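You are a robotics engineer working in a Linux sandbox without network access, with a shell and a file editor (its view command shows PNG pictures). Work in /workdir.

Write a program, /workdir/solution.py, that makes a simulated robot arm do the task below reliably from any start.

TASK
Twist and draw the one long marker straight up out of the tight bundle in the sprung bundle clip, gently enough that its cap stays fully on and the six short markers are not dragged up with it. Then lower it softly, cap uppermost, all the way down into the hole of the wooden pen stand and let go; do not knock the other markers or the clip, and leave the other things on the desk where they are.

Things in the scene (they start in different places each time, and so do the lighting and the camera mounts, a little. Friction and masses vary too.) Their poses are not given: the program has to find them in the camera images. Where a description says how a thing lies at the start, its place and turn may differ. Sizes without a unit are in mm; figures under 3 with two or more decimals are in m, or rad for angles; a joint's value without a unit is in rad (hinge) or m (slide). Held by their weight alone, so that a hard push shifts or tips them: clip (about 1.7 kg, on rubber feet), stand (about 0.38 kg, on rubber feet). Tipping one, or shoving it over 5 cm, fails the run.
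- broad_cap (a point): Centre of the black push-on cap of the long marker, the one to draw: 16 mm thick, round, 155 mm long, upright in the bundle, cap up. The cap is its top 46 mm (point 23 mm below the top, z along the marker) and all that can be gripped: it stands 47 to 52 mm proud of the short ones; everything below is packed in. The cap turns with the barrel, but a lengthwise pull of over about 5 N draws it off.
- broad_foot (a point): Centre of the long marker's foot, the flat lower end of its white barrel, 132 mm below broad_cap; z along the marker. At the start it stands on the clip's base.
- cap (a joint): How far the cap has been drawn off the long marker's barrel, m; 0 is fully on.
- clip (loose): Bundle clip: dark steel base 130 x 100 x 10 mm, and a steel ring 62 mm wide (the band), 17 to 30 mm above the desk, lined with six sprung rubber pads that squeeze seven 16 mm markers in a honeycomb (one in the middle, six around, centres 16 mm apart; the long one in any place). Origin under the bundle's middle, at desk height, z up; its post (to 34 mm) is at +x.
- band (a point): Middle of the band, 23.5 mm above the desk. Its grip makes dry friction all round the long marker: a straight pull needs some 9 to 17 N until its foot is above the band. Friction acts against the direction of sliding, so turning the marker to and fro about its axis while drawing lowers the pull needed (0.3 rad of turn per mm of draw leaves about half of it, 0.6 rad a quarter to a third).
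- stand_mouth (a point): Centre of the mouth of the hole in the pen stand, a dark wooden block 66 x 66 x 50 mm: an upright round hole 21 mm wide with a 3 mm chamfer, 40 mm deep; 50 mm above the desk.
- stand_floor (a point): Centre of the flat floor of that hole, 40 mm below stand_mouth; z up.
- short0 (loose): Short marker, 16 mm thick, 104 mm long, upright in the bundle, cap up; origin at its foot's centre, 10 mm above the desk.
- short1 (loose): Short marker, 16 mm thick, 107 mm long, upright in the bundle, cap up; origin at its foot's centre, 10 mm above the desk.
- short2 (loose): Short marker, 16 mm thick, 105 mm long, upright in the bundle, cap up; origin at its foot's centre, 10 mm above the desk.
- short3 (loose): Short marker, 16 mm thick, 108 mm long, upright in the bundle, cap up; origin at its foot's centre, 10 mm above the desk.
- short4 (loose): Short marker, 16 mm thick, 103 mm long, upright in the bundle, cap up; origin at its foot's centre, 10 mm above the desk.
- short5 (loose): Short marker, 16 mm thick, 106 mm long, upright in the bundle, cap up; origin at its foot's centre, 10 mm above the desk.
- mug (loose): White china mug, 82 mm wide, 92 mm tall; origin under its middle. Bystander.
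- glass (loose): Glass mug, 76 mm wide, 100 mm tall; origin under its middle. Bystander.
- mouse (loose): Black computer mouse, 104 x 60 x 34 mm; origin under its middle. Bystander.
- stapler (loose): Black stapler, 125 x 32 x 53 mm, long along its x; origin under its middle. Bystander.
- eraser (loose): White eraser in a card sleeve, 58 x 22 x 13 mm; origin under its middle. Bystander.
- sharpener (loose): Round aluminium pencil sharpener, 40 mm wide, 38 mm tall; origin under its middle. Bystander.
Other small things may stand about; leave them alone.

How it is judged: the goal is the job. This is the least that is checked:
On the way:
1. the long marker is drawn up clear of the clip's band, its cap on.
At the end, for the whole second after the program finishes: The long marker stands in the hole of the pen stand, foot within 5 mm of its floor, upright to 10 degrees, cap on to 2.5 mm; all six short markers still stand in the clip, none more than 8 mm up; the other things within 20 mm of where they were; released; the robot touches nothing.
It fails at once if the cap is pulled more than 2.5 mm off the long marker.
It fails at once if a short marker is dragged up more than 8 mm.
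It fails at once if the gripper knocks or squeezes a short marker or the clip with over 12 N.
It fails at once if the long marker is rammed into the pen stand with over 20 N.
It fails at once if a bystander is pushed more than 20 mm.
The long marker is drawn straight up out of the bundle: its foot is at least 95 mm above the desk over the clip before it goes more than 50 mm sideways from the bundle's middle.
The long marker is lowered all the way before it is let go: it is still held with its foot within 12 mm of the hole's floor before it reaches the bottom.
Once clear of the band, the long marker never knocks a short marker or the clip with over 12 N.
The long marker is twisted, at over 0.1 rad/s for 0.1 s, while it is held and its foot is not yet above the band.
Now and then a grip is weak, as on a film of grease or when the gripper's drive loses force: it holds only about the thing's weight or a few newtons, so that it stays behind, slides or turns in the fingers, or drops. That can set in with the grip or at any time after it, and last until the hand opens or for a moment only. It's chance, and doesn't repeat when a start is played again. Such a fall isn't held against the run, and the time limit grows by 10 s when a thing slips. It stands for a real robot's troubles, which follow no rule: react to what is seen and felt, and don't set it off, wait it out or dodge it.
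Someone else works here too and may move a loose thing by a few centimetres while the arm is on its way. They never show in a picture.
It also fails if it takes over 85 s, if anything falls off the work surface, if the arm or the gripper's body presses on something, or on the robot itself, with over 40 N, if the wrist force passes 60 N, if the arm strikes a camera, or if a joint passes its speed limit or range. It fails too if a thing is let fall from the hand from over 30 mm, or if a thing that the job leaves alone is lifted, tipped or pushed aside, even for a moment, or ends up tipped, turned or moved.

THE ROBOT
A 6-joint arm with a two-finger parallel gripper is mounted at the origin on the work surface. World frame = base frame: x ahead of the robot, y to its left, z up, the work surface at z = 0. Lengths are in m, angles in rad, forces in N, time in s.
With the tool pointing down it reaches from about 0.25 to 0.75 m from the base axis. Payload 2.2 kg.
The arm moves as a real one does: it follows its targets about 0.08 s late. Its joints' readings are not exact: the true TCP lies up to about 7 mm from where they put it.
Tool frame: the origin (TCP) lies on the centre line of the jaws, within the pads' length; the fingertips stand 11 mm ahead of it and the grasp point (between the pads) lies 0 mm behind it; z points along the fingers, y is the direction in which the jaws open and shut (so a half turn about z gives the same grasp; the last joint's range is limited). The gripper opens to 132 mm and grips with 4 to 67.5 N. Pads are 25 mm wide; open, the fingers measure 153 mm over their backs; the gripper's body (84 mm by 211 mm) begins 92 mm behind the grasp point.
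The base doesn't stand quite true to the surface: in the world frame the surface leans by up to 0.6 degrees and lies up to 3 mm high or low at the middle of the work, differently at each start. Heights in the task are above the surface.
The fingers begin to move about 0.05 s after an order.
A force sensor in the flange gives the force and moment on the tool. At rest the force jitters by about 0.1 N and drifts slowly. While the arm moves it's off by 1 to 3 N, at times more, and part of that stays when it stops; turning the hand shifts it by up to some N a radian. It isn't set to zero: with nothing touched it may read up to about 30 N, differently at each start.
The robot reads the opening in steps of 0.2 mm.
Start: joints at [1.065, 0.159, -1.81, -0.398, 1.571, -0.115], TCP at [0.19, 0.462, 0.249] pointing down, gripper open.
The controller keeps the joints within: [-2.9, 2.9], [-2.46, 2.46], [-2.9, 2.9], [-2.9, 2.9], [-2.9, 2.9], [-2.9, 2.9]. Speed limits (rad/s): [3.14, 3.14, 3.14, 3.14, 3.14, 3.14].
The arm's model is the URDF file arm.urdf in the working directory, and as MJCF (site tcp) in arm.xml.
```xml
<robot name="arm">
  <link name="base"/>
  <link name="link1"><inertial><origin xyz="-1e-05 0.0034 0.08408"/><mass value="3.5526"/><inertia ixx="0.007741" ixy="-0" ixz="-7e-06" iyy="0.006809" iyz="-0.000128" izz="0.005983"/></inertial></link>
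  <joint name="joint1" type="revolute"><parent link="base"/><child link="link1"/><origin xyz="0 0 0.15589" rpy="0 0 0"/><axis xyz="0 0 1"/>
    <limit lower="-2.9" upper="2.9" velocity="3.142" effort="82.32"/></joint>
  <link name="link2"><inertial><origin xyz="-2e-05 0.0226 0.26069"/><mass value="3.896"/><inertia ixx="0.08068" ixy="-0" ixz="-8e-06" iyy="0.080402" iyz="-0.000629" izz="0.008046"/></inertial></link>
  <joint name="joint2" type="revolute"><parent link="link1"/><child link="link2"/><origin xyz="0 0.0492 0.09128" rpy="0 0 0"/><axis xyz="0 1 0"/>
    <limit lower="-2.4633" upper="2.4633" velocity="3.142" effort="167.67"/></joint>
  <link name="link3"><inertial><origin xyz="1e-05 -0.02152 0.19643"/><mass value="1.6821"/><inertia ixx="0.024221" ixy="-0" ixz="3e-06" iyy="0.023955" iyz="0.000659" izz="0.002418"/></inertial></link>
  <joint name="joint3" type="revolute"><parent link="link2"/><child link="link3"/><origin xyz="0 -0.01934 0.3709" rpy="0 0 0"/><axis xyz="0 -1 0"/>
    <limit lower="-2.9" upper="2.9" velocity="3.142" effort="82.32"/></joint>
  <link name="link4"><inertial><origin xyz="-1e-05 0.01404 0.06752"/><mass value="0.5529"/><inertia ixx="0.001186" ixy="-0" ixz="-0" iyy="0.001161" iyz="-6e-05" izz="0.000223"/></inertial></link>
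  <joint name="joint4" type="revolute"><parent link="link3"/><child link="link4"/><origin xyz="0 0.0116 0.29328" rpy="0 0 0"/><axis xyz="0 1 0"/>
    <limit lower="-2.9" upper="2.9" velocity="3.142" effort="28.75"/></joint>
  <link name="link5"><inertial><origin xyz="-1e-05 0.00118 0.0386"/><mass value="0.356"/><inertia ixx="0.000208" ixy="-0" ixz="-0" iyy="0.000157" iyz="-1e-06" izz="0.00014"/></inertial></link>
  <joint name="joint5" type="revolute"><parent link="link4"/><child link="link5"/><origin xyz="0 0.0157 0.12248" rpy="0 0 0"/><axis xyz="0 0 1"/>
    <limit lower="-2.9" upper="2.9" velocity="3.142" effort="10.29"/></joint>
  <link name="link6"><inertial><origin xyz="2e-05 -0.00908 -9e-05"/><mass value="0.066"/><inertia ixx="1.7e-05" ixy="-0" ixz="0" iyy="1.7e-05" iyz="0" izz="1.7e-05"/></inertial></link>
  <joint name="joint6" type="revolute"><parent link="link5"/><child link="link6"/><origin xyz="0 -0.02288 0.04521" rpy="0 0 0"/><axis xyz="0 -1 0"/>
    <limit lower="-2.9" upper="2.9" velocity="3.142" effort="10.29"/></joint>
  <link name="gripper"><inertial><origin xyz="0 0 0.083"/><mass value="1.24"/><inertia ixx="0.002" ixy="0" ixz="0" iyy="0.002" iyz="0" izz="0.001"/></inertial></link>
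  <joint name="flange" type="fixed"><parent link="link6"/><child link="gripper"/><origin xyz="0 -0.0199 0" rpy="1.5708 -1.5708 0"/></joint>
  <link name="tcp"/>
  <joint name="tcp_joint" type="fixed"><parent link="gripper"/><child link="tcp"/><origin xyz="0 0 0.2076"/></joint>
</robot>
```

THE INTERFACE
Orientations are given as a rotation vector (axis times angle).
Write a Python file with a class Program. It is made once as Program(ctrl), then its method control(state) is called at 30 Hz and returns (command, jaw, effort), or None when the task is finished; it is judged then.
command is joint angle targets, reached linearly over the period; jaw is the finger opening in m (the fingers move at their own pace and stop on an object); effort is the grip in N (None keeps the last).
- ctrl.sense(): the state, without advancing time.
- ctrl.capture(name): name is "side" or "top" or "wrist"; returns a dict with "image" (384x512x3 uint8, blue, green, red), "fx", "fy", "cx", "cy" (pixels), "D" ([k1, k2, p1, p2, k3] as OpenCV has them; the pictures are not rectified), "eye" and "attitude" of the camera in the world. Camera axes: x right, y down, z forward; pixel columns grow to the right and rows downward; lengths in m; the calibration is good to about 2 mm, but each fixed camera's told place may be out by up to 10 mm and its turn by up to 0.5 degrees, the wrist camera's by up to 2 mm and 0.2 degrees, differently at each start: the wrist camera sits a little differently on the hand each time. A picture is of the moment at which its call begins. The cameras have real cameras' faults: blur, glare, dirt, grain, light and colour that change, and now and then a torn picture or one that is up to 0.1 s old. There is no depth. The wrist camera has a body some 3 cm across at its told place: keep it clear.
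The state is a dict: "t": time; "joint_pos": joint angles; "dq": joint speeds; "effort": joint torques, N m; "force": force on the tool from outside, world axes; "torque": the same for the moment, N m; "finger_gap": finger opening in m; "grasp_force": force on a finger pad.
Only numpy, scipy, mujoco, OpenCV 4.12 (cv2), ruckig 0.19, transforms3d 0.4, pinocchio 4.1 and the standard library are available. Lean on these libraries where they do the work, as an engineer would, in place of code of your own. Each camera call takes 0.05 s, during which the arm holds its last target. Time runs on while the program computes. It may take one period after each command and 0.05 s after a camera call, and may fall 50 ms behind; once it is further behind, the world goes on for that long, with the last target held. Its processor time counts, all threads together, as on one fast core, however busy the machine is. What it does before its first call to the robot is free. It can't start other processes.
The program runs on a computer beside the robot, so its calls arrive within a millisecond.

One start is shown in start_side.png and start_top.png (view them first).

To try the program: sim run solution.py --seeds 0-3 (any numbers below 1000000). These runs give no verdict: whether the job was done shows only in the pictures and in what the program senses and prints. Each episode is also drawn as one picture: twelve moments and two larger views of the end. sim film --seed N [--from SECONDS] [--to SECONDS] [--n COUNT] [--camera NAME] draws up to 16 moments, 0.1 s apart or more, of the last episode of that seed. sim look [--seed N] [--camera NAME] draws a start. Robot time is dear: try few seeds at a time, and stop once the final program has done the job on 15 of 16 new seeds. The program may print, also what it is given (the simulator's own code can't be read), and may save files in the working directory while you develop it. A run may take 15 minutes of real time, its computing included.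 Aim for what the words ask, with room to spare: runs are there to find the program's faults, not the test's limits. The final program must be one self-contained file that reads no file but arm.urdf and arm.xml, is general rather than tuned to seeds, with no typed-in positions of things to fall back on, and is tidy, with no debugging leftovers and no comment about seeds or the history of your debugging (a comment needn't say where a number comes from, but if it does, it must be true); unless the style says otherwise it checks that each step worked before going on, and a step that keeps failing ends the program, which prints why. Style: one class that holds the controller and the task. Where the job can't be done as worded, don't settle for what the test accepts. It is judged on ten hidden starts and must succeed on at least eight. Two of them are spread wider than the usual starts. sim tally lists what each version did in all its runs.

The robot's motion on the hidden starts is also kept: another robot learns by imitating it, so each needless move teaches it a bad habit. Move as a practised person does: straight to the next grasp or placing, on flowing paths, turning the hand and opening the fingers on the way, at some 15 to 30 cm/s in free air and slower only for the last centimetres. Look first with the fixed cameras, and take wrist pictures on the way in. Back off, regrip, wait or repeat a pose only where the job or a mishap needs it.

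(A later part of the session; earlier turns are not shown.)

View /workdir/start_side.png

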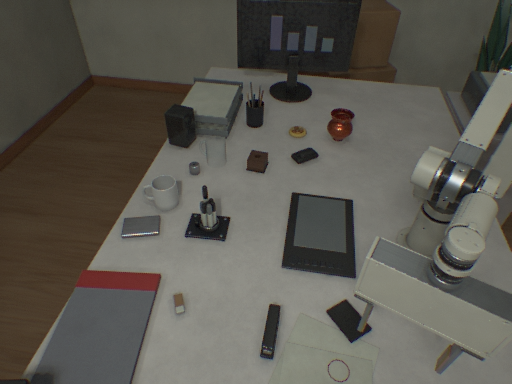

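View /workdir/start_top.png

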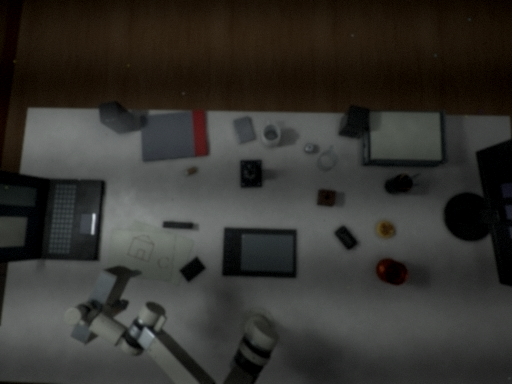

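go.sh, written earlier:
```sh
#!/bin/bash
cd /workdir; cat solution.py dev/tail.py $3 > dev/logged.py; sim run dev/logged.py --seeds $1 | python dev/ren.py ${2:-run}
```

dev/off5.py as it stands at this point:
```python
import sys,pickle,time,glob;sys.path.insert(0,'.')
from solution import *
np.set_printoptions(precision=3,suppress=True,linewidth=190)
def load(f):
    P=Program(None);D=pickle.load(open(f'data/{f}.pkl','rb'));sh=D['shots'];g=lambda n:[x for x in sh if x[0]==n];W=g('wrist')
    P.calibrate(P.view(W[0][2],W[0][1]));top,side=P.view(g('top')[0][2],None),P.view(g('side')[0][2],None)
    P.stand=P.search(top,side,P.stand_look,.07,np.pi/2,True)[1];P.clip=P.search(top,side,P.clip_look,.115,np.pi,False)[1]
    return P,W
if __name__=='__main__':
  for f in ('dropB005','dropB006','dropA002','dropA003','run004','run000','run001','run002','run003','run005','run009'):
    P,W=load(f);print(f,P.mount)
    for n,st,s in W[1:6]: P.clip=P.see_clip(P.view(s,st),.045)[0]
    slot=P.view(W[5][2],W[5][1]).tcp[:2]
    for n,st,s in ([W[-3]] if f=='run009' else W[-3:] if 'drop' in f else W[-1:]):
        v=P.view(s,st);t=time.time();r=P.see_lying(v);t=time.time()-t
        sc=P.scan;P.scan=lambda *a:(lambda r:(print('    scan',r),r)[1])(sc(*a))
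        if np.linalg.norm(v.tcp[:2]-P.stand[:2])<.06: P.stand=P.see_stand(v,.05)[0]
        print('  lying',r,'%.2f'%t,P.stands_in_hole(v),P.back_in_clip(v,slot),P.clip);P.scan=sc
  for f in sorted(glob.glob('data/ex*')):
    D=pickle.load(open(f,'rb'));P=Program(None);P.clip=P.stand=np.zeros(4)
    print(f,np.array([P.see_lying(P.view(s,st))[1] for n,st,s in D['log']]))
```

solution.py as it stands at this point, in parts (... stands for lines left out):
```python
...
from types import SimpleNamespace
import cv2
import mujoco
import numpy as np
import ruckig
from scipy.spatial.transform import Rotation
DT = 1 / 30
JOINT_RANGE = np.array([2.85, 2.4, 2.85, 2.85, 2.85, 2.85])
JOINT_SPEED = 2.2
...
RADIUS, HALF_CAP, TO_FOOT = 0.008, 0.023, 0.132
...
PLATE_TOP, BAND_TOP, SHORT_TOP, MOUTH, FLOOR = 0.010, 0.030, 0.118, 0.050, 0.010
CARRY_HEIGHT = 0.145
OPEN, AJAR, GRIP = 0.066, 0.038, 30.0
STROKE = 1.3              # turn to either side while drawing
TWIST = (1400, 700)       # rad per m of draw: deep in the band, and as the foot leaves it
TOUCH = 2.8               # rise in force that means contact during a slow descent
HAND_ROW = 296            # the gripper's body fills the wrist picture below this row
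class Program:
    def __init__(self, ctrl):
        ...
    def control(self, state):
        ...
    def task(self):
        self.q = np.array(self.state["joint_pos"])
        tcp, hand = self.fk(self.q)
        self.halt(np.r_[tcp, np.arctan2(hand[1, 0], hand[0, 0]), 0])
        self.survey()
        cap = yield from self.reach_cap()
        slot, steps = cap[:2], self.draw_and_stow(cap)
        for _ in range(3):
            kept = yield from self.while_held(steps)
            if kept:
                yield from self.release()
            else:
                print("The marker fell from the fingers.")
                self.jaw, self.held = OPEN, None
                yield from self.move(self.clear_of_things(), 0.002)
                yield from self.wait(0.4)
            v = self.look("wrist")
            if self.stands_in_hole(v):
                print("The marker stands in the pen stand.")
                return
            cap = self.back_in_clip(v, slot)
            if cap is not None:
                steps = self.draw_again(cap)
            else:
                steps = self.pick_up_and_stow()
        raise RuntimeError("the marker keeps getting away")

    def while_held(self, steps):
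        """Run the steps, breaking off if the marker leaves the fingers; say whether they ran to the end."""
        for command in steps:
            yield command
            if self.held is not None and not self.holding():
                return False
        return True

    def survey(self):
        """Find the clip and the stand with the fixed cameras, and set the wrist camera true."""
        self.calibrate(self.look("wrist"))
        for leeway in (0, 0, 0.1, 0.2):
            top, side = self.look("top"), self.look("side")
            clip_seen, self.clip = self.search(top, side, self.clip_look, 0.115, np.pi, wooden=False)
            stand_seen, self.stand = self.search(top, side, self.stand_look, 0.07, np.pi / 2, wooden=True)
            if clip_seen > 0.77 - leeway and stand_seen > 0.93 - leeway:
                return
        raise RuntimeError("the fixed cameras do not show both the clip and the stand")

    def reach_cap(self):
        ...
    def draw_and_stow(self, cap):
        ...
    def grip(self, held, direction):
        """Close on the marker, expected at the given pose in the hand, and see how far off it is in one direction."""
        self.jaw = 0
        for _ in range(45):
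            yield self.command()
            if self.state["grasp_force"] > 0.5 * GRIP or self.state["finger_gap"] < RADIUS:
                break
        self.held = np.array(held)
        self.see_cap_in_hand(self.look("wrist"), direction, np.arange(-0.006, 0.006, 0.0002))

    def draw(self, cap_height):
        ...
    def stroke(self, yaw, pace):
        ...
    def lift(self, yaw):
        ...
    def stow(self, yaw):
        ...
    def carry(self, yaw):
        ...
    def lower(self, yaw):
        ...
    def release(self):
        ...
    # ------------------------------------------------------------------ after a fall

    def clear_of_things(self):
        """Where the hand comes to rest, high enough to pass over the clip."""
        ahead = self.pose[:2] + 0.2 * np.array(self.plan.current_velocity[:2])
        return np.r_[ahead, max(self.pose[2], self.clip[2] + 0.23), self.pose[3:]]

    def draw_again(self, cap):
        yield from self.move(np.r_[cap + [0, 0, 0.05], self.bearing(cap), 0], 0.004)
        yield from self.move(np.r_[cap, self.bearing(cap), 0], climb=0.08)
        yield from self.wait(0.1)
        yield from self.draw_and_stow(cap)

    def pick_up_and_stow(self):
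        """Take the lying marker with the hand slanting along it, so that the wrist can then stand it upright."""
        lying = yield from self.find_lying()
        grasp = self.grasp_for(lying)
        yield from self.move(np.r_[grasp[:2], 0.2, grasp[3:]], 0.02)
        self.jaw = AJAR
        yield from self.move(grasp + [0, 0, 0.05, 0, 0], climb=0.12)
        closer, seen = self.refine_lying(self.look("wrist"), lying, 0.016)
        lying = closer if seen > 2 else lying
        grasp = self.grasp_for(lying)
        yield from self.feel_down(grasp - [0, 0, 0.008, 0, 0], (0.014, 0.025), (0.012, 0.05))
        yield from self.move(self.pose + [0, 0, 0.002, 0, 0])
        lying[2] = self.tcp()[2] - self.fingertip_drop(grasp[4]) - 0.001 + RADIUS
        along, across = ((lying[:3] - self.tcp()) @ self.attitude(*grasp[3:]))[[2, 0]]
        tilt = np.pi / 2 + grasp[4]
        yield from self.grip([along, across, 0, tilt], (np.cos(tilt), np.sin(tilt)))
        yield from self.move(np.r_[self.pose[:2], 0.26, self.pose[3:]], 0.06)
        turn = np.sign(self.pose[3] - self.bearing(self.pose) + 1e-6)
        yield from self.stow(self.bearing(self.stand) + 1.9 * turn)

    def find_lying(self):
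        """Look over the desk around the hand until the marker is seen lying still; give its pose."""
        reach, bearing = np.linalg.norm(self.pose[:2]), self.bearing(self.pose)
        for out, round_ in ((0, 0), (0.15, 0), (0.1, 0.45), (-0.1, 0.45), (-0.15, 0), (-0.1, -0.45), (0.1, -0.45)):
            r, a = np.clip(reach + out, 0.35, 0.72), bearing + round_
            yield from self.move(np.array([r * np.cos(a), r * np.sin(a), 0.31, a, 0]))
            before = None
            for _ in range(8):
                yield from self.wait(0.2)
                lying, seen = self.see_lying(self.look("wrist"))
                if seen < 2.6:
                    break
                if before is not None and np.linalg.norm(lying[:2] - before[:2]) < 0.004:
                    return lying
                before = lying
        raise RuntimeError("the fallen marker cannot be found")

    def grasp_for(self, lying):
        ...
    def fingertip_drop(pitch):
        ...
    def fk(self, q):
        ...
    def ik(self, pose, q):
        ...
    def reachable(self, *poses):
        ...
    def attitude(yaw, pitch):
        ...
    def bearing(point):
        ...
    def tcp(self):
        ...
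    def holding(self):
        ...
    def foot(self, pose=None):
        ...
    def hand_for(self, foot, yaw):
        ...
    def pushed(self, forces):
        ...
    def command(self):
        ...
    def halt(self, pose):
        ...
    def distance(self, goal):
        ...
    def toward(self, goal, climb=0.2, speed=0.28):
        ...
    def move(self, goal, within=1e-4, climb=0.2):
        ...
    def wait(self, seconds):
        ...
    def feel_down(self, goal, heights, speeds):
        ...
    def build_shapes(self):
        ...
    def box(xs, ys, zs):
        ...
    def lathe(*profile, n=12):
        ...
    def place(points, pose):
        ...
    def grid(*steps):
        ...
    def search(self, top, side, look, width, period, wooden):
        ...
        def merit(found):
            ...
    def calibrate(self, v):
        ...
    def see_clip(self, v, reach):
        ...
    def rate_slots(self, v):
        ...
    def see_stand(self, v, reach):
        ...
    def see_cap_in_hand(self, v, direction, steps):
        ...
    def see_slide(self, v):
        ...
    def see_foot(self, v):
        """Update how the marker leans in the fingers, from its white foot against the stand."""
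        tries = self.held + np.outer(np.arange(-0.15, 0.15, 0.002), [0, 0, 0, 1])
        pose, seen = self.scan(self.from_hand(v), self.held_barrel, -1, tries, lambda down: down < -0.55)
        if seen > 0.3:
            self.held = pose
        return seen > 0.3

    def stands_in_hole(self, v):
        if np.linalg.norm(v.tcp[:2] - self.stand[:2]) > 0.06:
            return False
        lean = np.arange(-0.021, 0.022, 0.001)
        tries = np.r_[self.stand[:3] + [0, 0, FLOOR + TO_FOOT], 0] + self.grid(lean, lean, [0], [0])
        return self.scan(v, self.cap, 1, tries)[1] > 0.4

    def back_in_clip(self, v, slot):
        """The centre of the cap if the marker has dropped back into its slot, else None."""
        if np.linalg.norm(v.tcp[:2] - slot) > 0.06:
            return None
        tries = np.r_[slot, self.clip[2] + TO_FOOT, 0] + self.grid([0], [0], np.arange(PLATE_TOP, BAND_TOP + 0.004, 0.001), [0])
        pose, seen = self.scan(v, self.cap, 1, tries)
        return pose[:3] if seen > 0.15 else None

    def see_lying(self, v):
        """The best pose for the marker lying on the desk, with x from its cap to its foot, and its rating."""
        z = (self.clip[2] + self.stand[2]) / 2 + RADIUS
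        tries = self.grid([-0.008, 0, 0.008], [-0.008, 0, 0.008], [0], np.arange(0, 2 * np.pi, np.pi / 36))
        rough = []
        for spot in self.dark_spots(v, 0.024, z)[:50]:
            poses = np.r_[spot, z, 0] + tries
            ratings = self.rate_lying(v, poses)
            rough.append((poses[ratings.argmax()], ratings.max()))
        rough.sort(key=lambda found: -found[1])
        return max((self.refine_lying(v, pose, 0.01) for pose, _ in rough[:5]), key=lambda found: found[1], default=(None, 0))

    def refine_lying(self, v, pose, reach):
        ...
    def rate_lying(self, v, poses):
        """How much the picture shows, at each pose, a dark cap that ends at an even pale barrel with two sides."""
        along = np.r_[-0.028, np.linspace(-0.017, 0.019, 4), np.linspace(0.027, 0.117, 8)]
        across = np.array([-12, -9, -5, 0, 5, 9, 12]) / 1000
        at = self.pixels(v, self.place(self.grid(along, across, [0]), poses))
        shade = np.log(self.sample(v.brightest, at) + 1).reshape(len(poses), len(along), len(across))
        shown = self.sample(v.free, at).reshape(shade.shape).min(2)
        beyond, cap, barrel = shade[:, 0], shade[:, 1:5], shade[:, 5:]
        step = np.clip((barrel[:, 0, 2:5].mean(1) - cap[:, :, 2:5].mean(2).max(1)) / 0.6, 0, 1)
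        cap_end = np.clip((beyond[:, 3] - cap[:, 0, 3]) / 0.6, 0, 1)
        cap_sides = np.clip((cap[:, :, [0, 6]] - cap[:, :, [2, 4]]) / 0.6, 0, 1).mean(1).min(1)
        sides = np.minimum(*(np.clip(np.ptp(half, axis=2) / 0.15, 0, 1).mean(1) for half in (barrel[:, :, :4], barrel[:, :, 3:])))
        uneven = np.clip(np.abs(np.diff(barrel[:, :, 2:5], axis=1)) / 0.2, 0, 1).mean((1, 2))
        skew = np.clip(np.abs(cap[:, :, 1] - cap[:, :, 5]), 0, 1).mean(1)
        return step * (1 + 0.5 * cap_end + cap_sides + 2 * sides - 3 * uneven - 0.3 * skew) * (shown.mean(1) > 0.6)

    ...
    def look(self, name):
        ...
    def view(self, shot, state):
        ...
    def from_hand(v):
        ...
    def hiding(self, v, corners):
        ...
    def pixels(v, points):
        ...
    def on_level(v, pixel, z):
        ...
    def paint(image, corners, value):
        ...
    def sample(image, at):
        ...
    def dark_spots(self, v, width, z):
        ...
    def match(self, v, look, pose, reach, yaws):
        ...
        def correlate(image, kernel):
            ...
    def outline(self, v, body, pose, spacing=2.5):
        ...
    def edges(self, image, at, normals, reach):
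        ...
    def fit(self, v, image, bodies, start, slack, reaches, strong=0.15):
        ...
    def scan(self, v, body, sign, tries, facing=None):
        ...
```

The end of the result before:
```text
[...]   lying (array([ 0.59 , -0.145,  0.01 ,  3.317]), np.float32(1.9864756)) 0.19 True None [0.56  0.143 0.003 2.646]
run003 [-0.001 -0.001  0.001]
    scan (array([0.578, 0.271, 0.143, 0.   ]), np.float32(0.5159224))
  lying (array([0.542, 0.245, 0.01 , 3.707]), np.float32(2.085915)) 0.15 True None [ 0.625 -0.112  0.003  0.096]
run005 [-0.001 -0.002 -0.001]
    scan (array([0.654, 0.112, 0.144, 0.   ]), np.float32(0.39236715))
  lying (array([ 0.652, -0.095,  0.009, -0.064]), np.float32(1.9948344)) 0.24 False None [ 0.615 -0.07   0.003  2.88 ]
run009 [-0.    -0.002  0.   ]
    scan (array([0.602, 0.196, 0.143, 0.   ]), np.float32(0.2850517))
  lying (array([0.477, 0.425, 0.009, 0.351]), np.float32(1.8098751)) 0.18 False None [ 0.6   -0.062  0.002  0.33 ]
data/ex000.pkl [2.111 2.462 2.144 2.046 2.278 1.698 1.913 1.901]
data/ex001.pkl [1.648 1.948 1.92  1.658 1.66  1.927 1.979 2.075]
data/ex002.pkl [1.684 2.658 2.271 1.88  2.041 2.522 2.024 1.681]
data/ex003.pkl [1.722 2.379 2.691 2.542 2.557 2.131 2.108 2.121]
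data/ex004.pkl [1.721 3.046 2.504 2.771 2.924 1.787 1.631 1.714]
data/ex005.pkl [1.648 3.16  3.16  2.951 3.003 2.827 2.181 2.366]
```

```bash
cd /workdir; cat > dev/off6.py <<'E'
from off5 import *
ims=[]
for f in ('dropA002','dropA003'):
    P,W=load(f)
    for n,st,s in W[1:6]: P.clip=P.see_clip(P.view(s,st),.045)[0]
    slot=P.view(W[5][2],W[5][1]).tcp[:2];v=P.view(W[-1][2],W[-1][1]);c0=P.clip;P.clip=P.see_clip(v,.04)[0];print(c0,P.clip,slot)
    o=np.round(P.pixels(v,np.r_[slot,.12])).astype(int)-45
    im=cv2.resize(W[-1][2]['image'][o[1]:o[1]+90,o[0]:o[0]+90],None,fx=8,fy=8,interpolation=cv2.INTER_CUBIC)
    im=np.clip(255*(im/np.percentile(im,97))**.7,0,255).astype(np.uint8)
    for z,col in((.142,(0,255,0)),(.162,(0,0,255))):
        p=np.r_[slot,P.clip[2]+z,0]
        for u in (P.pixels(v,P.place(P.outline(v,P.cap,p)[0],p))-o+.5)*8-.5: cv2.circle(im,tuple(np.round(u).astype(int)),2,col,-1)
    ims.append(im)
    s0=P.long_parts
    for dz in (0,.005,.01,.015,.02,.025):
        P.long_parts=[p+[0,0,dz] for p in s0];print(dz,P.rate_slots(v)[0].round(2))
cv2.imwrite('pics/z.png',np.hstack(ims))
E
python dev/off6.py
```

View /workdir/pics/z.png

```text
[0.56  0.143 0.003 2.646] [0.559 0.143 0.004 2.647] [0.554 0.145]
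0 [0.7  1.   0.88 0.76 0.55 0.91 0.75 1.28 0.77 1.4  1.36 1.22 1.4  1.61]
0.005 [0.89 1.19 1.04 0.95 0.73 1.11 0.92 1.36 0.79 1.43 1.44 1.32 1.47 1.65]
0.01 [1.07 1.34 1.19 1.13 0.93 1.29 1.08 1.45 0.81 1.45 1.51 1.4  1.54 1.68]
0.015 [1.21 1.44 1.31 1.28 1.09 1.46 1.22 1.53 0.84 1.43 1.57 1.48 1.61 1.68]
0.02 [1.32 1.5  1.42 1.41 1.22 1.59 1.33 1.6  0.88 1.43 1.62 1.53 1.65 1.67]
0.025 [1.41 1.52 1.51 1.51 1.35 1.7  1.43 1.66 0.9  1.41 1.66 1.59 1.7  1.68]
[ 0.625 -0.112  0.003  0.096] [ 0.625 -0.112  0.003  0.095] [ 0.602 -0.115]
0 [1.38 1.28 1.02 0.87 1.38 0.99 1.14 1.06 0.64 0.44 0.58 0.99 0.8  0.92]
0.005 [1.41 1.36 1.01 0.85 1.47 1.08 1.24 1.17 0.75 0.52 0.62 1.1  0.93 1.03]
0.01 [1.49 1.46 1.04 0.87 1.57 1.19 1.36 1.28 0.9  0.62 0.69 1.22 1.08 1.19]
0.015 [1.51 1.52 1.03 0.87 1.63 1.26 1.42 1.33 0.98 0.67 0.71 1.3  1.17 1.26]
0.02 [1.53 1.57 1.03 0.88 1.68 1.32 1.49 1.4  1.07 0.72 0.74 1.37 1.26 1.34]
0.025 [1.57 1.62 1.06 0.91 1.73 1.38 1.54 1.46 1.15 0.79 0.78 1.45 1.36 1.43]
```

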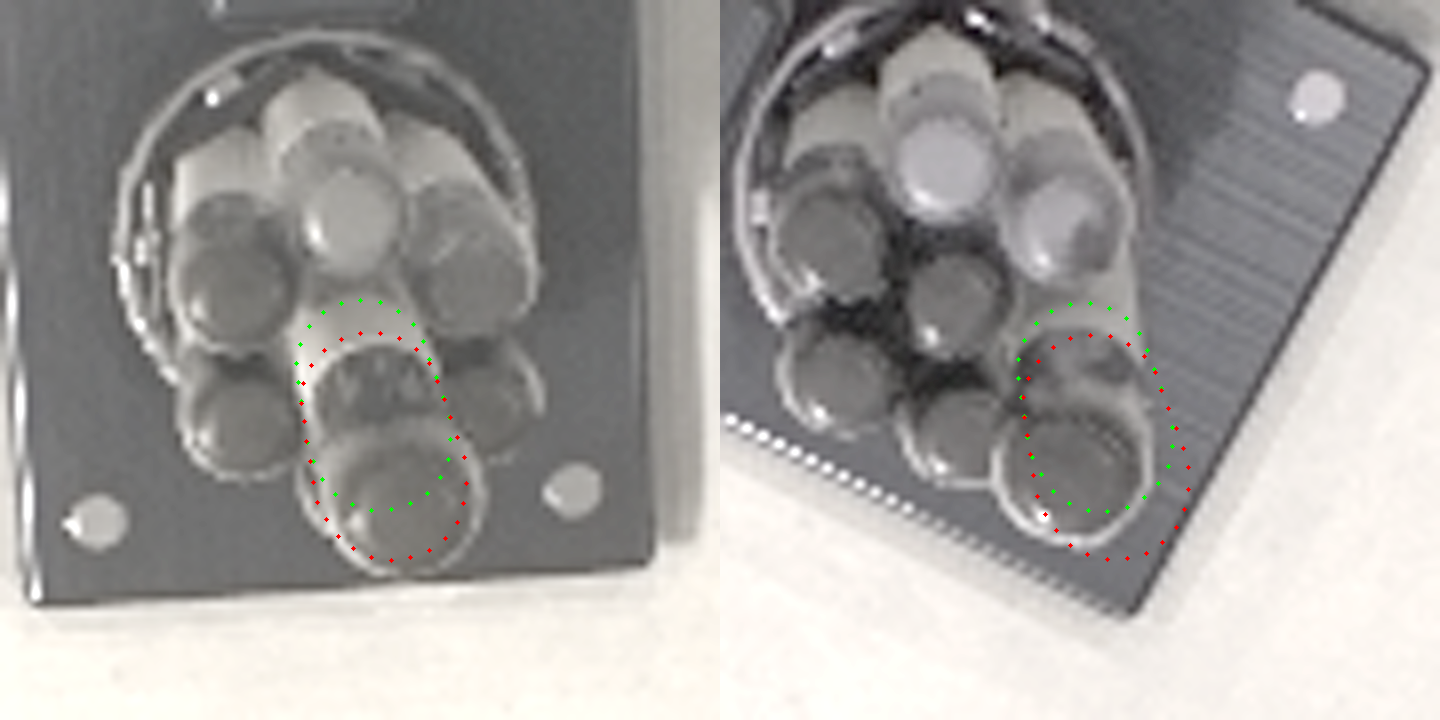

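```bash
cd /workdir; python - <<'E'
s=open('solution.py').read()
a=s.index("        slot, steps = cap[:2]");b=s.index("    def survey")
s=s[:a]+'''        slot, steps = cap[:2], self.draw_and_stow(cap)
        for _ in range(4):
            kept, foot = yield from self.while_held(steps)
            if kept:
                yield from self.release()
            else:
                print("The marker is not in the fingers.")
                self.jaw, self.held = OPEN, None
                yield from self.move(self.clear_of_things(), 0.002)
                yield from self.wait(0.3)
            if any(self.stands_in_hole(self.look("wrist")) for _ in range(2)):
                print("The marker stands in the pen stand.")
                return
            if foot is not None and np.linalg.norm(foot[:2] - slot) < 0.008:
                steps = self.draw_again(slot)
            else:
                steps = self.pick_up_and_stow()
        raise RuntimeError("the marker keeps getting away")

    def while_held(self, steps):
        """Run the steps, breaking off if the marker leaves the fingers.

        Gives whether they ran to the end, and where the foot was when the marker was last held."""
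        foot = None
        for command in steps:
            yield command
            if self.held is not None:
                if not self.holding():
                    return False, foot
                foot = self.foot()
        return True, foot

'''+s[b:]
a=s.index("    def draw_again");b=s.index("    def pick_up_and_stow")
s=s[:a]+'''    def draw_again(self, slot):
        """Take the marker that has dropped back into its slot, where the band stops it."""
        cap = np.r_[slot, self.clip[2] + BAND_TOP + TO_FOOT]
        yield from self.move(np.r_[cap + [0, 0, 0.05], self.bearing(cap), 0], 0.002)
        lean = np.arange(-0.007, 0.0071, 0.0005)
        leaning, seen = self.scan(self.look("wrist"), self.cap, 1, np.r_[cap, 0] + self.grid(lean, lean, [0], [0]))
        cap = leaning[:3] if seen > 0.15 else cap
        yield from self.move(np.r_[cap, self.bearing(cap), 0], climb=0.08)
        yield from self.wait(0.1)
        yield from self.draw_and_stow(cap)

'''+s[b:]
a=s.index("    def stands_in_hole");b=s.index("    def see_lying")
s=s[:a]+'''    def stands_in_hole(self, v):
        """Whether, at some lean that the hole allows, a white barrel rises out of the block and ends in a dark cap."""
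        floor = self.stand[:3] + [0, 0, FLOOR]
        lean = np.linspace(-0.14, 0.14, 15)
        axes = self.grid(lean, lean, [1])[:, None]
        barrel, cap = (self.sample(v.gray, self.pixels(v, floor + axes * np.linspace(*span, 6)[:, None]))
                       for span in ((0.04, 0.06), (0.115, 0.145)))
        rim = self.pixels(v, self.place(self.lathe((0.022, MOUTH)), self.stand))
        if not ((rim > 0) & (rim < (v.gray.shape[1], HAND_ROW))).all(1).any():
            return False
        wood = np.median(self.sample(v.gray, rim[None]))
        return (barrel.min(1) / np.maximum(np.median(cap, axis=1), wood)).max() > 1.2

'''+s[b:]
s=s.replace('''        z = (self.clip[2] + self.stand[2]) / 2 + RADIUS
''','''        z = (self.clip[2] + self.stand[2]) / 2 + RADIUS
        v = self.hiding(v, self.pixels(v, self.place(self.bundle, self.clip)))
''').replace("(shown.mean(1) > 0.6)","(shown.mean(1) > 0.6) * shown[:, 3]").replace("if seen < 2.6:","if seen < 3:").replace("closer if seen > 2 else","closer if seen > 2.5 else")
open('solution.py','w').write(s)
t=open('dev/off5.py').read()
t=t.replace("P.stands_in_hole(v),P.back_in_clip(v,slot),P.clip","P.stands_in_hole(v)").replace("from solution import *","exec(open('solution.py').read().replace('wood)).max() > 1.2','wood)).max()'))")
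t=t.replace("P.clip=P.stand=np.zeros(4)","P.clip=np.r_[D['clip'][:2],0,D['clip'][2]];P.stand=np.r_[D['stand'][:2],0,D['stand'][2]];P.view(D['log'][0][2],D['log'][0][1]);P.clip=P.see_clip(P.view(D['log'][4][2],D['log'][4][1]),.04)[0];v=P.view(D['log'][7][2],D['log'][7][1]);P.stand=P.see_stand(v,.05)[0];print('empty',P.stands_in_hole(v))")
open('dev/off5.py','w').write(t)
E
python dev/off5.py
```

```text
dropB005 [-0.001 -0.002 -0.001]
  lying (array([0.741, 0.262, 0.009, 4.243]), np.float32(3.9926877)) 0.40 0.68542653
  lying (array([0.741, 0.261, 0.01 , 4.243]), np.float32(4.0216618)) 0.41 0.69061863
  lying (array([0.741, 0.262, 0.01 , 4.245]), np.float32(4.000549)) 0.30 0.6759841
dropB006 [-0.    -0.002  0.001]
  lying (array([0.734, 0.196, 0.011, 4.691]), np.float32(4.0432134)) 0.25 0.9168095
  lying (array([0.409, 0.017, 0.011, 0.759]), np.float32(1.695562)) 0.26 0.882553
  lying (array([ 0.583, -0.072,  0.011,  1.114]), np.float32(1.7809787)) 0.28 0.88569045
dropA002 [ 0.001 -0.001 -0.   ]
  lying (array([0.405, 0.141, 0.009, 0.816]), np.float32(1.7438643)) 0.21 False
  lying (array([0.404, 0.142, 0.009, 0.801]), np.float32(1.7417672)) 0.24 False
  lying (array([0.404, 0.142, 0.009, 0.797]), np.float32(1.7353703)) 0.29 False
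dropA003 [-0.001 -0.001  0.001]
  lying (array([ 0.648, -0.14 ,  0.01 ,  4.66 ]), np.float32(2.6108167)) 0.36 False
  lying (array([ 0.648, -0.139,  0.01 ,  4.655]), np.float32(2.4922166)) 0.35 False
  lying (array([ 0.648, -0.14 ,  0.01 ,  4.656]), np.float32(2.5309765)) 0.38 False
run004 [-0.001 -0.001  0.001]
  lying (array([ 0.483, -0.18 ,  0.01 ,  2.741]), np.float32(3.0221603)) 0.27 0.40930924
run000 [ 0.001 -0.002  0.   ]
  lying (array([ 0.516, -0.108,  0.012,  3.436]), np.float32(1.8191106)) 0.24 1.7869918
run001 [ 0.001 -0.    -0.   ]
  lying (array([0.509, 0.419, 0.01 , 1.1  ]), np.float32(2.0370944)) 0.20 2.3052444
run002 [ 0.001 -0.001 -0.   ]
  lying (array([ 0.59 , -0.145,  0.01 ,  3.317]), np.float32(1.9864756)) 0.20 1.6524729
run003 [-0.001 -0.001  0.001]
  lying (array([0.542, 0.245, 0.01 , 3.707]), np.float32(2.085915)) 0.16 2.112807
run005 [-0.001 -0.002 -0.001]
  lying (array([0.614, 0.094, 0.009, 3.457]), np.float32(1.8465312)) 0.24 2.590926
run009 [-0.    -0.002  0.   ]
  lying (array([0.477, 0.425, 0.009, 0.351]), np.float32(1.8098751)) 0.22 1.3032135
empty 0.41382682
data/ex000.pkl [2.177 2.458 1.83  1.622 1.779 1.764 1.888 1.945]
empty 0.6774618
data/ex001.pkl [1.695 1.923 1.695 1.431 1.551 1.919 1.98  2.079]
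empty 0.5787806
data/ex002.pkl [1.67  1.779 1.717 1.983 2.062 2.524 2.025 1.695]
empty 0.48596945
data/ex003.pkl [1.548 1.611 1.706 2.45  2.562 2.114 2.088 2.12 ]
empty 0.37822655
data/ex004.pkl [1.542 1.751 1.89  2.119 1.8   2.002 1.694 1.756]
empty 0.54004943
data/ex005.pkl [1.681 2.316 1.876 1.956 1.947 1.896 1.769 2.099]
```

```bash
cd /workdir; sed -i 's/wood)).max() > 1.2/wood)).max() > 1.15/; s/for _ in range(45):/for _ in range(20):/' solution.py
cat > dev/fault.py <<'E'

_Q = Program
class Program(_Q):
    _f = 0
    def control(s, st):
        r = super().control(st)
        if r is None: return r
        if s._f == 0 and s.held is not None and COND(s, s.foot()): s._f = 1; s.say('FAULT')
        if s._f == 1:
            if r[1] > 0: s._f = 2
            else: return FAULT(r)
        return r
E
(cat dev/fault.py; echo "COND = lambda s, f: f[2] > s.clip[2] + .014; FAULT = lambda r: (r[0], 0.0162, 4)") > dev/f1.py
(cat dev/fault.py; echo "COND = lambda s, f: f[2] > .06; FAULT = lambda r: (r[0], .03, 30)") > dev/f2.py
(cat dev/fault.py; echo "COND = lambda s, f: np.linalg.norm(f[:2] - s.clip[:2]) > .11; FAULT = lambda r: (r[0], .03, 30)") > dev/f3.py
dev/go.sh 10 f1 dev/f1.py; dev/go.sh 11 f2 dev/f2.py | grep -v ' slide'; dev/go.sh 12-14 f3 dev/f3.py | grep -v ' slide\| clip \| slot'
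```

```text
seed 10: ran (35.4 s, 0.5 s of it while the program computed)
  peaks (forces smoothed over 0.04 s; joint_speed as a share of its limit): {'wrist_N': 7.27, 'joint_speed': 0.87}
  printed:
    0.00 search [0.5582 0.0903 0.     2.7089] 0.90 [ 0.0009 -0.0002  0.0003]
    0.00 search [ 0.591  -0.1548  0.      0.3527] 1.13 [ 0.0009 -0.0002  0.0003]
    2.38 clip [0.5601 0.081  0.004  2.7086] 0.92
    2.38   slot 12 0.33
    2.70 clip [0.5602 0.0815 0.0038 2.7147] 0.79
    2.70   slot 12 0.07
    3.02 clip [0.5604 0.0816 0.0043 2.7165] 0.88
    3.02   slot 12 0.29
    3.50 clip [0.5602 0.0815 0.0034 2.7175] 0.98
    3.50   slot 12 0.39
    4.08 clip [0.5602 0.0814 0.0028 2.7178] 0.98
    4.08   slot 12 0.60
    4.43 scan 60 [-0.0005 -0.      0.      0.    ] 0.60
    5.15   slide [ 0. -0.  0.  0.] 0.66
    6.37   slide [-0.0005 -0.      0.      0.    ] 0.66
    7.58   slide [-0.0005 -0.      0.      0.    ] 0.74
    8.10 FAULT
    8.80   slide [ 0. -0.  0.  0.] 0.70
    10.02   slide [ 0.002 -0.     0.     0.   ] 0.66
    11.23   slide [ 0.002 -0.     0.     0.   ] 0.58
    12.45   slide [ 0.005 -0.     0.     0.   ] 0.66
    The marker slips in the fingers; gripping it again.
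    13.27 scan 60 [ 0.0055 -0.0014  0.      0.    ] 0.74
    14.48   slide [ 0.006  -0.0014  0.      0.    ] 0.74
    15.70   slide [ 0.006  -0.0014  0.      0.    ] 0.85
    16.92   slide [ 0.0055 -0.0014  0.      0.    ] 0.75
    18.13   slide [ 0.006  -0.0014  0.      0.    ] 0.83
    19.35   slide [ 0.006  -0.0014  0.      0.    ] 0.76
    20.57   slide [ 0.006  -0.0014  0.      0.    ] 0.80
    21.78   slide [ 0.006  -0.0014  0.      0.    ] 0.75
    23.00   slide [ 0.006  -0.0014  0.      0.    ] 0.79
    24.22   slide [ 0.006  -0.0014  0.      0.    ] 0.76
    25.43   slide [ 0.0055 -0.0014  0.      0.    ] 0.78
    26.65   slide [ 0.0055 -0.0014  0.      0.    ] 0.73
    27.87   slide [ 0.0055 -0.0014  0.      0.    ] 0.81
    28.45   slide [ 0.0055 -0.0014  0.      0.    ] 0.79
    29.50   slide [ 0.0055 -0.0014  0.      0.    ] 0.80
    29.50 stand [ 0.5909 -0.1682 -0.0026  0.4025] 0.94
    29.88   slide [ 0.0055 -0.0014  0.      0.    ] 0.79
    29.88 stand [ 0.5906 -0.167  -0.0019  0.4055] 1.00
    30.33   slide [ 0.006  -0.0014  0.      0.    ] 0.77
    30.33 stand [ 0.5906 -0.1662 -0.0007  0.4062] 0.98
    30.33 scan 150 [ 0.006  -0.0014  0.      0.    ] 0.52
    30.62   slide [ 0.0055 -0.0014  0.      0.    ] 0.77
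    30.62 stand [ 0.5907 -0.1661 -0.0002  0.4072] 0.95
    30.62 scan 150 [ 0.0055 -0.0014  0.      0.008 ] 0.56
    33.17 DOWN [ 0.0007 -0.0003  0.0095] above goal 0.0065
    33.17   slide [ 0.0055 -0.0014  0.      0.008 ] 0.78
    33.17 stand [ 0.5908 -0.1662  0.0003  0.4078] 0.93
    The marker stands in the pen stand.
    TAG 4307846
seed 10 drawn, picture: /workdir/pics/film_46_10.png
1 run
seed 11: ran (30.91 s, 0.17 s of it while the program computed)
  peaks (forces smoothed over 0.04 s; joint_speed as a share of its limit): {'wrist_N': 6.74, 'joint_speed': 0.86}
  printed:
    0.00 search [0.5892 0.09   0.     2.5489] 0.90 [ 0.0014 -0.0019 -0.0002]
    0.00 search [ 0.5149 -0.0453  0.      1.1781] 1.04 [ 0.0014 -0.0019 -0.0002]
    2.16 clip [ 0.591   0.0866 -0.0013  2.5652] 0.93
    2.16   slot 7 0.07
    2.41 clip [0.5911 0.0872 0.0018 2.5644] 0.87
    2.41   slot 7 0.11
    2.69 clip [0.591  0.0876 0.0017 2.567 ] 0.92
    2.69   slot 7 0.13
    3.11 clip [0.5907 0.0878 0.0006 2.5696] 0.96
    3.11   slot 7 0.28
    3.73 clip [0.5907 0.088  0.0006 2.5704] 0.96
    3.73   slot 7 0.55
    4.08 scan 60 [-0.0011  0.0004  0.      0.    ] 0.74
    18.62 FAULT
    The marker is not in the fingers.
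    20.62 scan 841 [0.5836 0.0904 0.1626 0.    ] 0.50
    21.88 scan 60 [-0.0011 -0.      0.      0.    ] 0.81
    25.04 stand [ 0.5111 -0.0488 -0.0037  1.1111] 0.95
    25.39 stand [ 0.5111 -0.0478 -0.0026  1.1255] 0.93
    25.88 stand [ 0.511  -0.0472 -0.0029  1.1271] 0.97
    25.88 scan 150 [-0.0011 -0.      0.      0.016 ] 0.60
    26.16 stand [ 0.511  -0.047  -0.0033  1.1271] 0.92
    26.16 scan 150 [-0.0011 -0.      0.      0.014 ] 0.63
    28.64 DOWN [ 0.0007 -0.0001  0.0097] above goal 0.0067
    28.64 stand [ 0.5111 -0.0468 -0.0024  1.1267] 0.88
    The marker stands in the pen stand.
    TAG 4123319
seed 11 drawn, picture: /workdir/pics/film_47_11.png
1 run
seed 12: ran (38.83 s, 0.6 s of it while the program computed)
  peaks (forces smoothed over 0.04 s; joint_speed as a share of its limit): {'wrist_N': 9.49, 'joint_speed': 0.86}
  printed:
    0.00 search [ 0.6502 -0.2596  0.      2.7489] 0.90 [-0.0007 -0.0011  0.0008]
    0.00 search [0.5703 0.1155 0.     1.0381] 1.05 [-0.0007 -0.0011  0.0008]
    5.41 scan 60 [-0.0014  0.0004  0.      0.    ] 0.81
    21.04 FAULT
    The marker is not in the fingers.
    22.98 lying [0.5962 0.0272 0.0116 4.8382] 4.012028
    23.41 lying [0.5961 0.0269 0.0116 4.8389] 4.017265
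    23.41 grasp [0.5961 0.0269 0.0116 4.8389] [ 0.599   0.0041  0.02   -1.4443 -0.7   ]
    25.90 grasp [0.5979 0.023  0.0116 4.8483] [ 0.601   0.0002  0.02   -1.4349 -0.7   ]
    27.68 DOWN [0.5998 0.0004 0.0199] above goal 0.0080
    28.05 scan 60 [-0.0097 -0.0262  0.      0.8708] 0.35
    30.47 stand [ 0.5716  0.1093 -0.0007  1.0949] 0.86
    30.95 stand [0.5723 0.11   0.0005 1.1033] 0.85
    31.37 stand [ 0.5722  0.1095 -0.0006  1.1089] 0.81
    31.37 scan 150 [-0.0097 -0.0262  0.      0.8448] 0.79
    31.68 stand [0.5723 0.1076 0.0022 1.1042] 0.72
    31.68 scan 150 [-0.0097 -0.0262  0.      0.9088] 0.93
    32.03 stand [0.5724 0.1081 0.0024 1.104 ] 0.73
    32.03 scan 150 [-0.0097 -0.0262  0.      0.8468] 0.93
    32.35 stand [0.5722 0.1075 0.0023 1.1039] 0.72
    32.35 scan 150 [-0.0097 -0.0262  0.      0.8468] 0.91
    32.43 stand [0.5725 0.1073 0.0029 1.1051] 0.70
    32.52 stand [0.5724 0.1073 0.0029 1.104 ] 0.72
    32.52 scan 150 [-0.0097 -0.0262  0.      0.8468] 0.94
    33.20 DOWN [0.001  0.0002 0.05  ] above goal 0.0472
    33.20 stand [0.5725 0.1075 0.0028 1.1063] 0.70
    The marker did not reach the floor of the hole; lining it up again.
    33.55 stand [0.5723 0.1084 0.0022 1.1026] 0.72
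    33.63 stand [0.5723 0.1077 0.0027 1.1038] 0.70
    33.72 stand [0.5724 0.1074 0.0029 1.104 ] 0.72
    33.72 scan 150 [-0.0097 -0.0262  0.      0.8468] 0.92
    33.83 stand [0.5724 0.1073 0.0029 1.1039] 0.72
    33.83 scan 150 [-0.0097 -0.0262  0.      0.8468] 0.93
    34.52 DOWN [0.0012 0.0003 0.0501] above goal 0.0472
    34.52 stand [0.5725 0.1076 0.0027 1.1046] 0.69
    The marker did not reach the floor of the hole; lining it up again.
    34.87 stand [0.5723 0.1082 0.0024 1.1031] 0.69
    34.95 stand [0.5725 0.1072 0.0031 1.1054] 0.70
    35.03 stand [0.5724 0.1073 0.003  1.1046] 0.71
    35.03 scan 150 [-0.0097 -0.0262  0.      0.8468] 0.93
    35.15 stand [0.5724 0.1072 0.003  1.1053] 0.73
    35.15 scan 150 [-0.0097 -0.0262  0.      0.8468] 0.93
    35.87 DOWN [0.0015 0.0007 0.0497] above goal 0.0469
    35.87 stand [0.5725 0.1074 0.0028 1.1061] 0.72
    The marker did not reach the floor of the hole; lining it up again.
    36.22 stand [0.5723 0.1083 0.0023 1.1045] 0.71
    36.30 stand [0.5725 0.1074 0.003  1.1049] 0.71
    36.38 stand [0.5725 0.1073 0.003  1.1049] 0.71
    36.38 scan 150 [-0.0097 -0.0262  0.      0.8468] 0.93
    36.50 stand [0.5724 0.1071 0.0031 1.1046] 0.73
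    36.50 scan 150 [-0.0097 -0.0262  0.      0.8468] 0.93
    37.22 DOWN [0.0015 0.001  0.0497] above goal 0.0469
    37.22 stand [0.5725 0.1076 0.0027 1.1065] 0.72
    The marker did not reach the floor of the hole; lining it up again.
    Stopped: the marker does not go into the hole.
    TAG 3833522
seed 13: ran (25.57 s, 0.8 s of it while the program computed)
  peaks (forces smoothed over 0.04 s; joint_speed as a share of its limit): {'wrist_N': 6.3, 'joint_speed': 0.87}; upsets: ['stand was moved 32 mm at 2.4 s']
  printed:
    0.00 search [ 0.5516 -0.1446  0.      2.8489] 0.92 [-0.0003 -0.0024  0.0007]
    0.00 search [0.5376 0.0926 0.     0.9854] 1.10 [-0.0003 -0.0024  0.0007]
    5.04 scan 60 [-0.0003 -0.      0.      0.    ] 0.65
    20.77 FAULT
    20.81 stand [ 0.52    0.0638 -0.0022  0.974 ] 0.99
    The marker is not in the fingers.
    22.26 lying [ 0.7223 -0.0711  0.0082  2.7333] 2.6142254
    23.59 lying [ 0.7253 -0.0664  0.0082  2.7357] 3.9707074
    23.95 lying [ 0.7255 -0.0666  0.0082  2.7371] 3.9758809
    Stopped: the fallen marker lies out of reach.
    TAG 3995997
seed 14: ran (42.15 s, 0.48 s of it while the program computed)
  peaks (forces smoothed over 0.04 s; joint_speed as a share of its limit): {'wrist_N': 19.52, 'joint_speed': 0.87}
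  printed:
    0.00 search [ 0.5848 -0.1729  0.      0.4927] 0.90 [ 0.0006 -0.0017 -0.0001]
    0.00 search [0.5707 0.0522 0.     0.26  ] 1.03 [ 0.0006 -0.0017 -0.0001]
    4.95 scan 60 [-0.001   0.0002  0.      0.    ] 0.82
    20.55 FAULT
    20.58 stand [0.5727 0.0481 0.0003 0.2588] 0.92
    The marker is not in the fingers.
    22.50 lying [0.5587 0.0437 0.0101 5.064 ] 3.426289
    22.83 lying [0.5596 0.0432 0.0101 5.0652] 3.4466436
    22.83 grasp [0.5596 0.0432 0.0101 5.0652] [ 0.5675  0.0216  0.0185 -1.218  -0.7   ]
    25.30 grasp [0.5596 0.0432 0.0101 5.0652] [ 0.5675  0.0216  0.0185 -1.218  -0.7   ]
    25.62 DOWN [0.5692 0.0206 0.0675] above goal 0.0575
    25.98 scan 60 [-0.0061 -0.0219  0.      0.8708] 0.37
    27.83 stand [ 0.5736  0.048  -0.0006  0.2571] 0.96
    28.58 stand [ 0.5744  0.0498 -0.0006  0.2553] 0.85
    28.93 stand [ 0.5746  0.0502 -0.0019  0.2563] 0.80
    28.93 scan 150 [-0.0058 -0.0215  0.      0.8468] 0.52
    29.22 stand [ 0.5745  0.0499 -0.0006  0.2591] 0.72
    29.22 scan 150 [-0.0058 -0.0215  0.      0.6968] 0.50
    29.70 stand [0.5742 0.0479 0.0011 0.2564] 0.75
    29.70 scan 150 [-0.0058 -0.0215  0.      0.6668] 0.36
    30.05 stand [0.5745 0.0485 0.0008 0.2558] 0.79
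    30.05 scan 150 [-0.0058 -0.0215  0.      0.6148] 0.36
    30.33 stand [0.5742 0.048  0.0011 0.2561] 0.83
    30.33 scan 150 [-0.0058 -0.0215  0.      0.5788] 0.35
    30.62 stand [0.5742 0.0482 0.0009 0.2548] 0.84
    30.62 scan 150 [-0.0058 -0.0215  0.      0.5288] 0.35
    30.90 stand [0.5742 0.0482 0.0008 0.2557] 0.84
    30.90 scan 150 [-0.0058 -0.0215  0.      0.4708] 0.31
    31.25 stand [0.5742 0.0481 0.0008 0.2548] 0.85
    31.25 scan 150 [-0.0058 -0.0215  0.      0.4228] 0.36
    31.60 stand [0.5741 0.0481 0.0009 0.2555] 0.86
    31.60 scan 150 [-0.0058 -0.0215  0.      0.2968] 0.54
    32.05 stand [0.574  0.0478 0.0011 0.2554] 0.87
    32.05 scan 150 [-0.0058 -0.0215  0.      0.3288] 0.78
    32.30 stand [0.574  0.0484 0.0006 0.2561] 0.89
    32.30 scan 150 [-0.0058 -0.0215  0.      0.3268] 0.78
    33.68 DOWN [ 0.0017 -0.0001  0.0299] above goal 0.0272
    33.68 stand [0.574  0.0481 0.0011 0.2539] 0.85
    The marker did not reach the floor of the hole; lining it up again.
    34.20 stand [0.5741 0.0484 0.0007 0.2556] 0.72
    34.28 stand [0.5741 0.0484 0.0007 0.2562] 0.88
    34.37 stand [0.574  0.0481 0.001  0.255 ] 0.87
    34.37 scan 150 [-0.0058 -0.0215  0.      0.2948] 0.72
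    34.62 stand [0.574  0.0479 0.001  0.2556] 0.87
    34.62 scan 150 [-0.0058 -0.0215  0.      0.2948] 0.75
    36.00 DOWN [0.0018 0.0002 0.0291] above goal 0.0262
    36.00 stand [0.574  0.048  0.0012 0.2547] 0.86
    The marker did not reach the floor of the hole; lining it up again.
    36.52 stand [0.5741 0.0483 0.0006 0.2554] 0.88
    36.60 stand [0.574  0.0483 0.0007 0.2564] 0.86
    36.68 stand [0.574  0.0481 0.001  0.255 ] 0.88
    36.68 scan 150 [-0.0058 -0.0215  0.      0.2948] 0.73
    36.80 stand [0.574  0.048  0.0011 0.2558] 0.88
    36.80 scan 150 [-0.0058 -0.0215  0.      0.2948] 0.70
    38.18 DOWN [0.0019 0.0001 0.029 ] above goal 0.0262
    38.18 stand [0.5741 0.0481 0.0011 0.2553] 0.86
    The marker did not reach the floor of the hole; lining it up again.
    38.70 stand [0.5741 0.0483 0.0007 0.2544] 0.88
    38.78 stand [0.5741 0.0482 0.0008 0.2555] 0.89
    38.87 stand [0.574  0.048  0.001  0.2552] 0.88
    38.87 scan 150 [-0.0058 -0.0215  0.      0.2948] 0.76
    38.98 stand [0.574  0.048  0.0012 0.2556] 0.87
    38.98 scan 150 [-0.0058 -0.0215  0.      0.2948] 0.75
    40.37 DOWN [0.0019 0.0002 0.0289] above goal 0.0261
    40.37 stand [0.5742 0.0482 0.0009 0.2557] 0.87
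    The marker did not reach the floor of the hole; lining it up again.
    Stopped: the marker does not go into the hole.
    TAG 3942948
seed 12 drawn, picture: /workdir/pics/film_50_12.png
seed 13 drawn, picture: /workdir/pics/film_50_13.png
seed 14 drawn, picture: /workdir/pics/film_50_14.png
3 run
```

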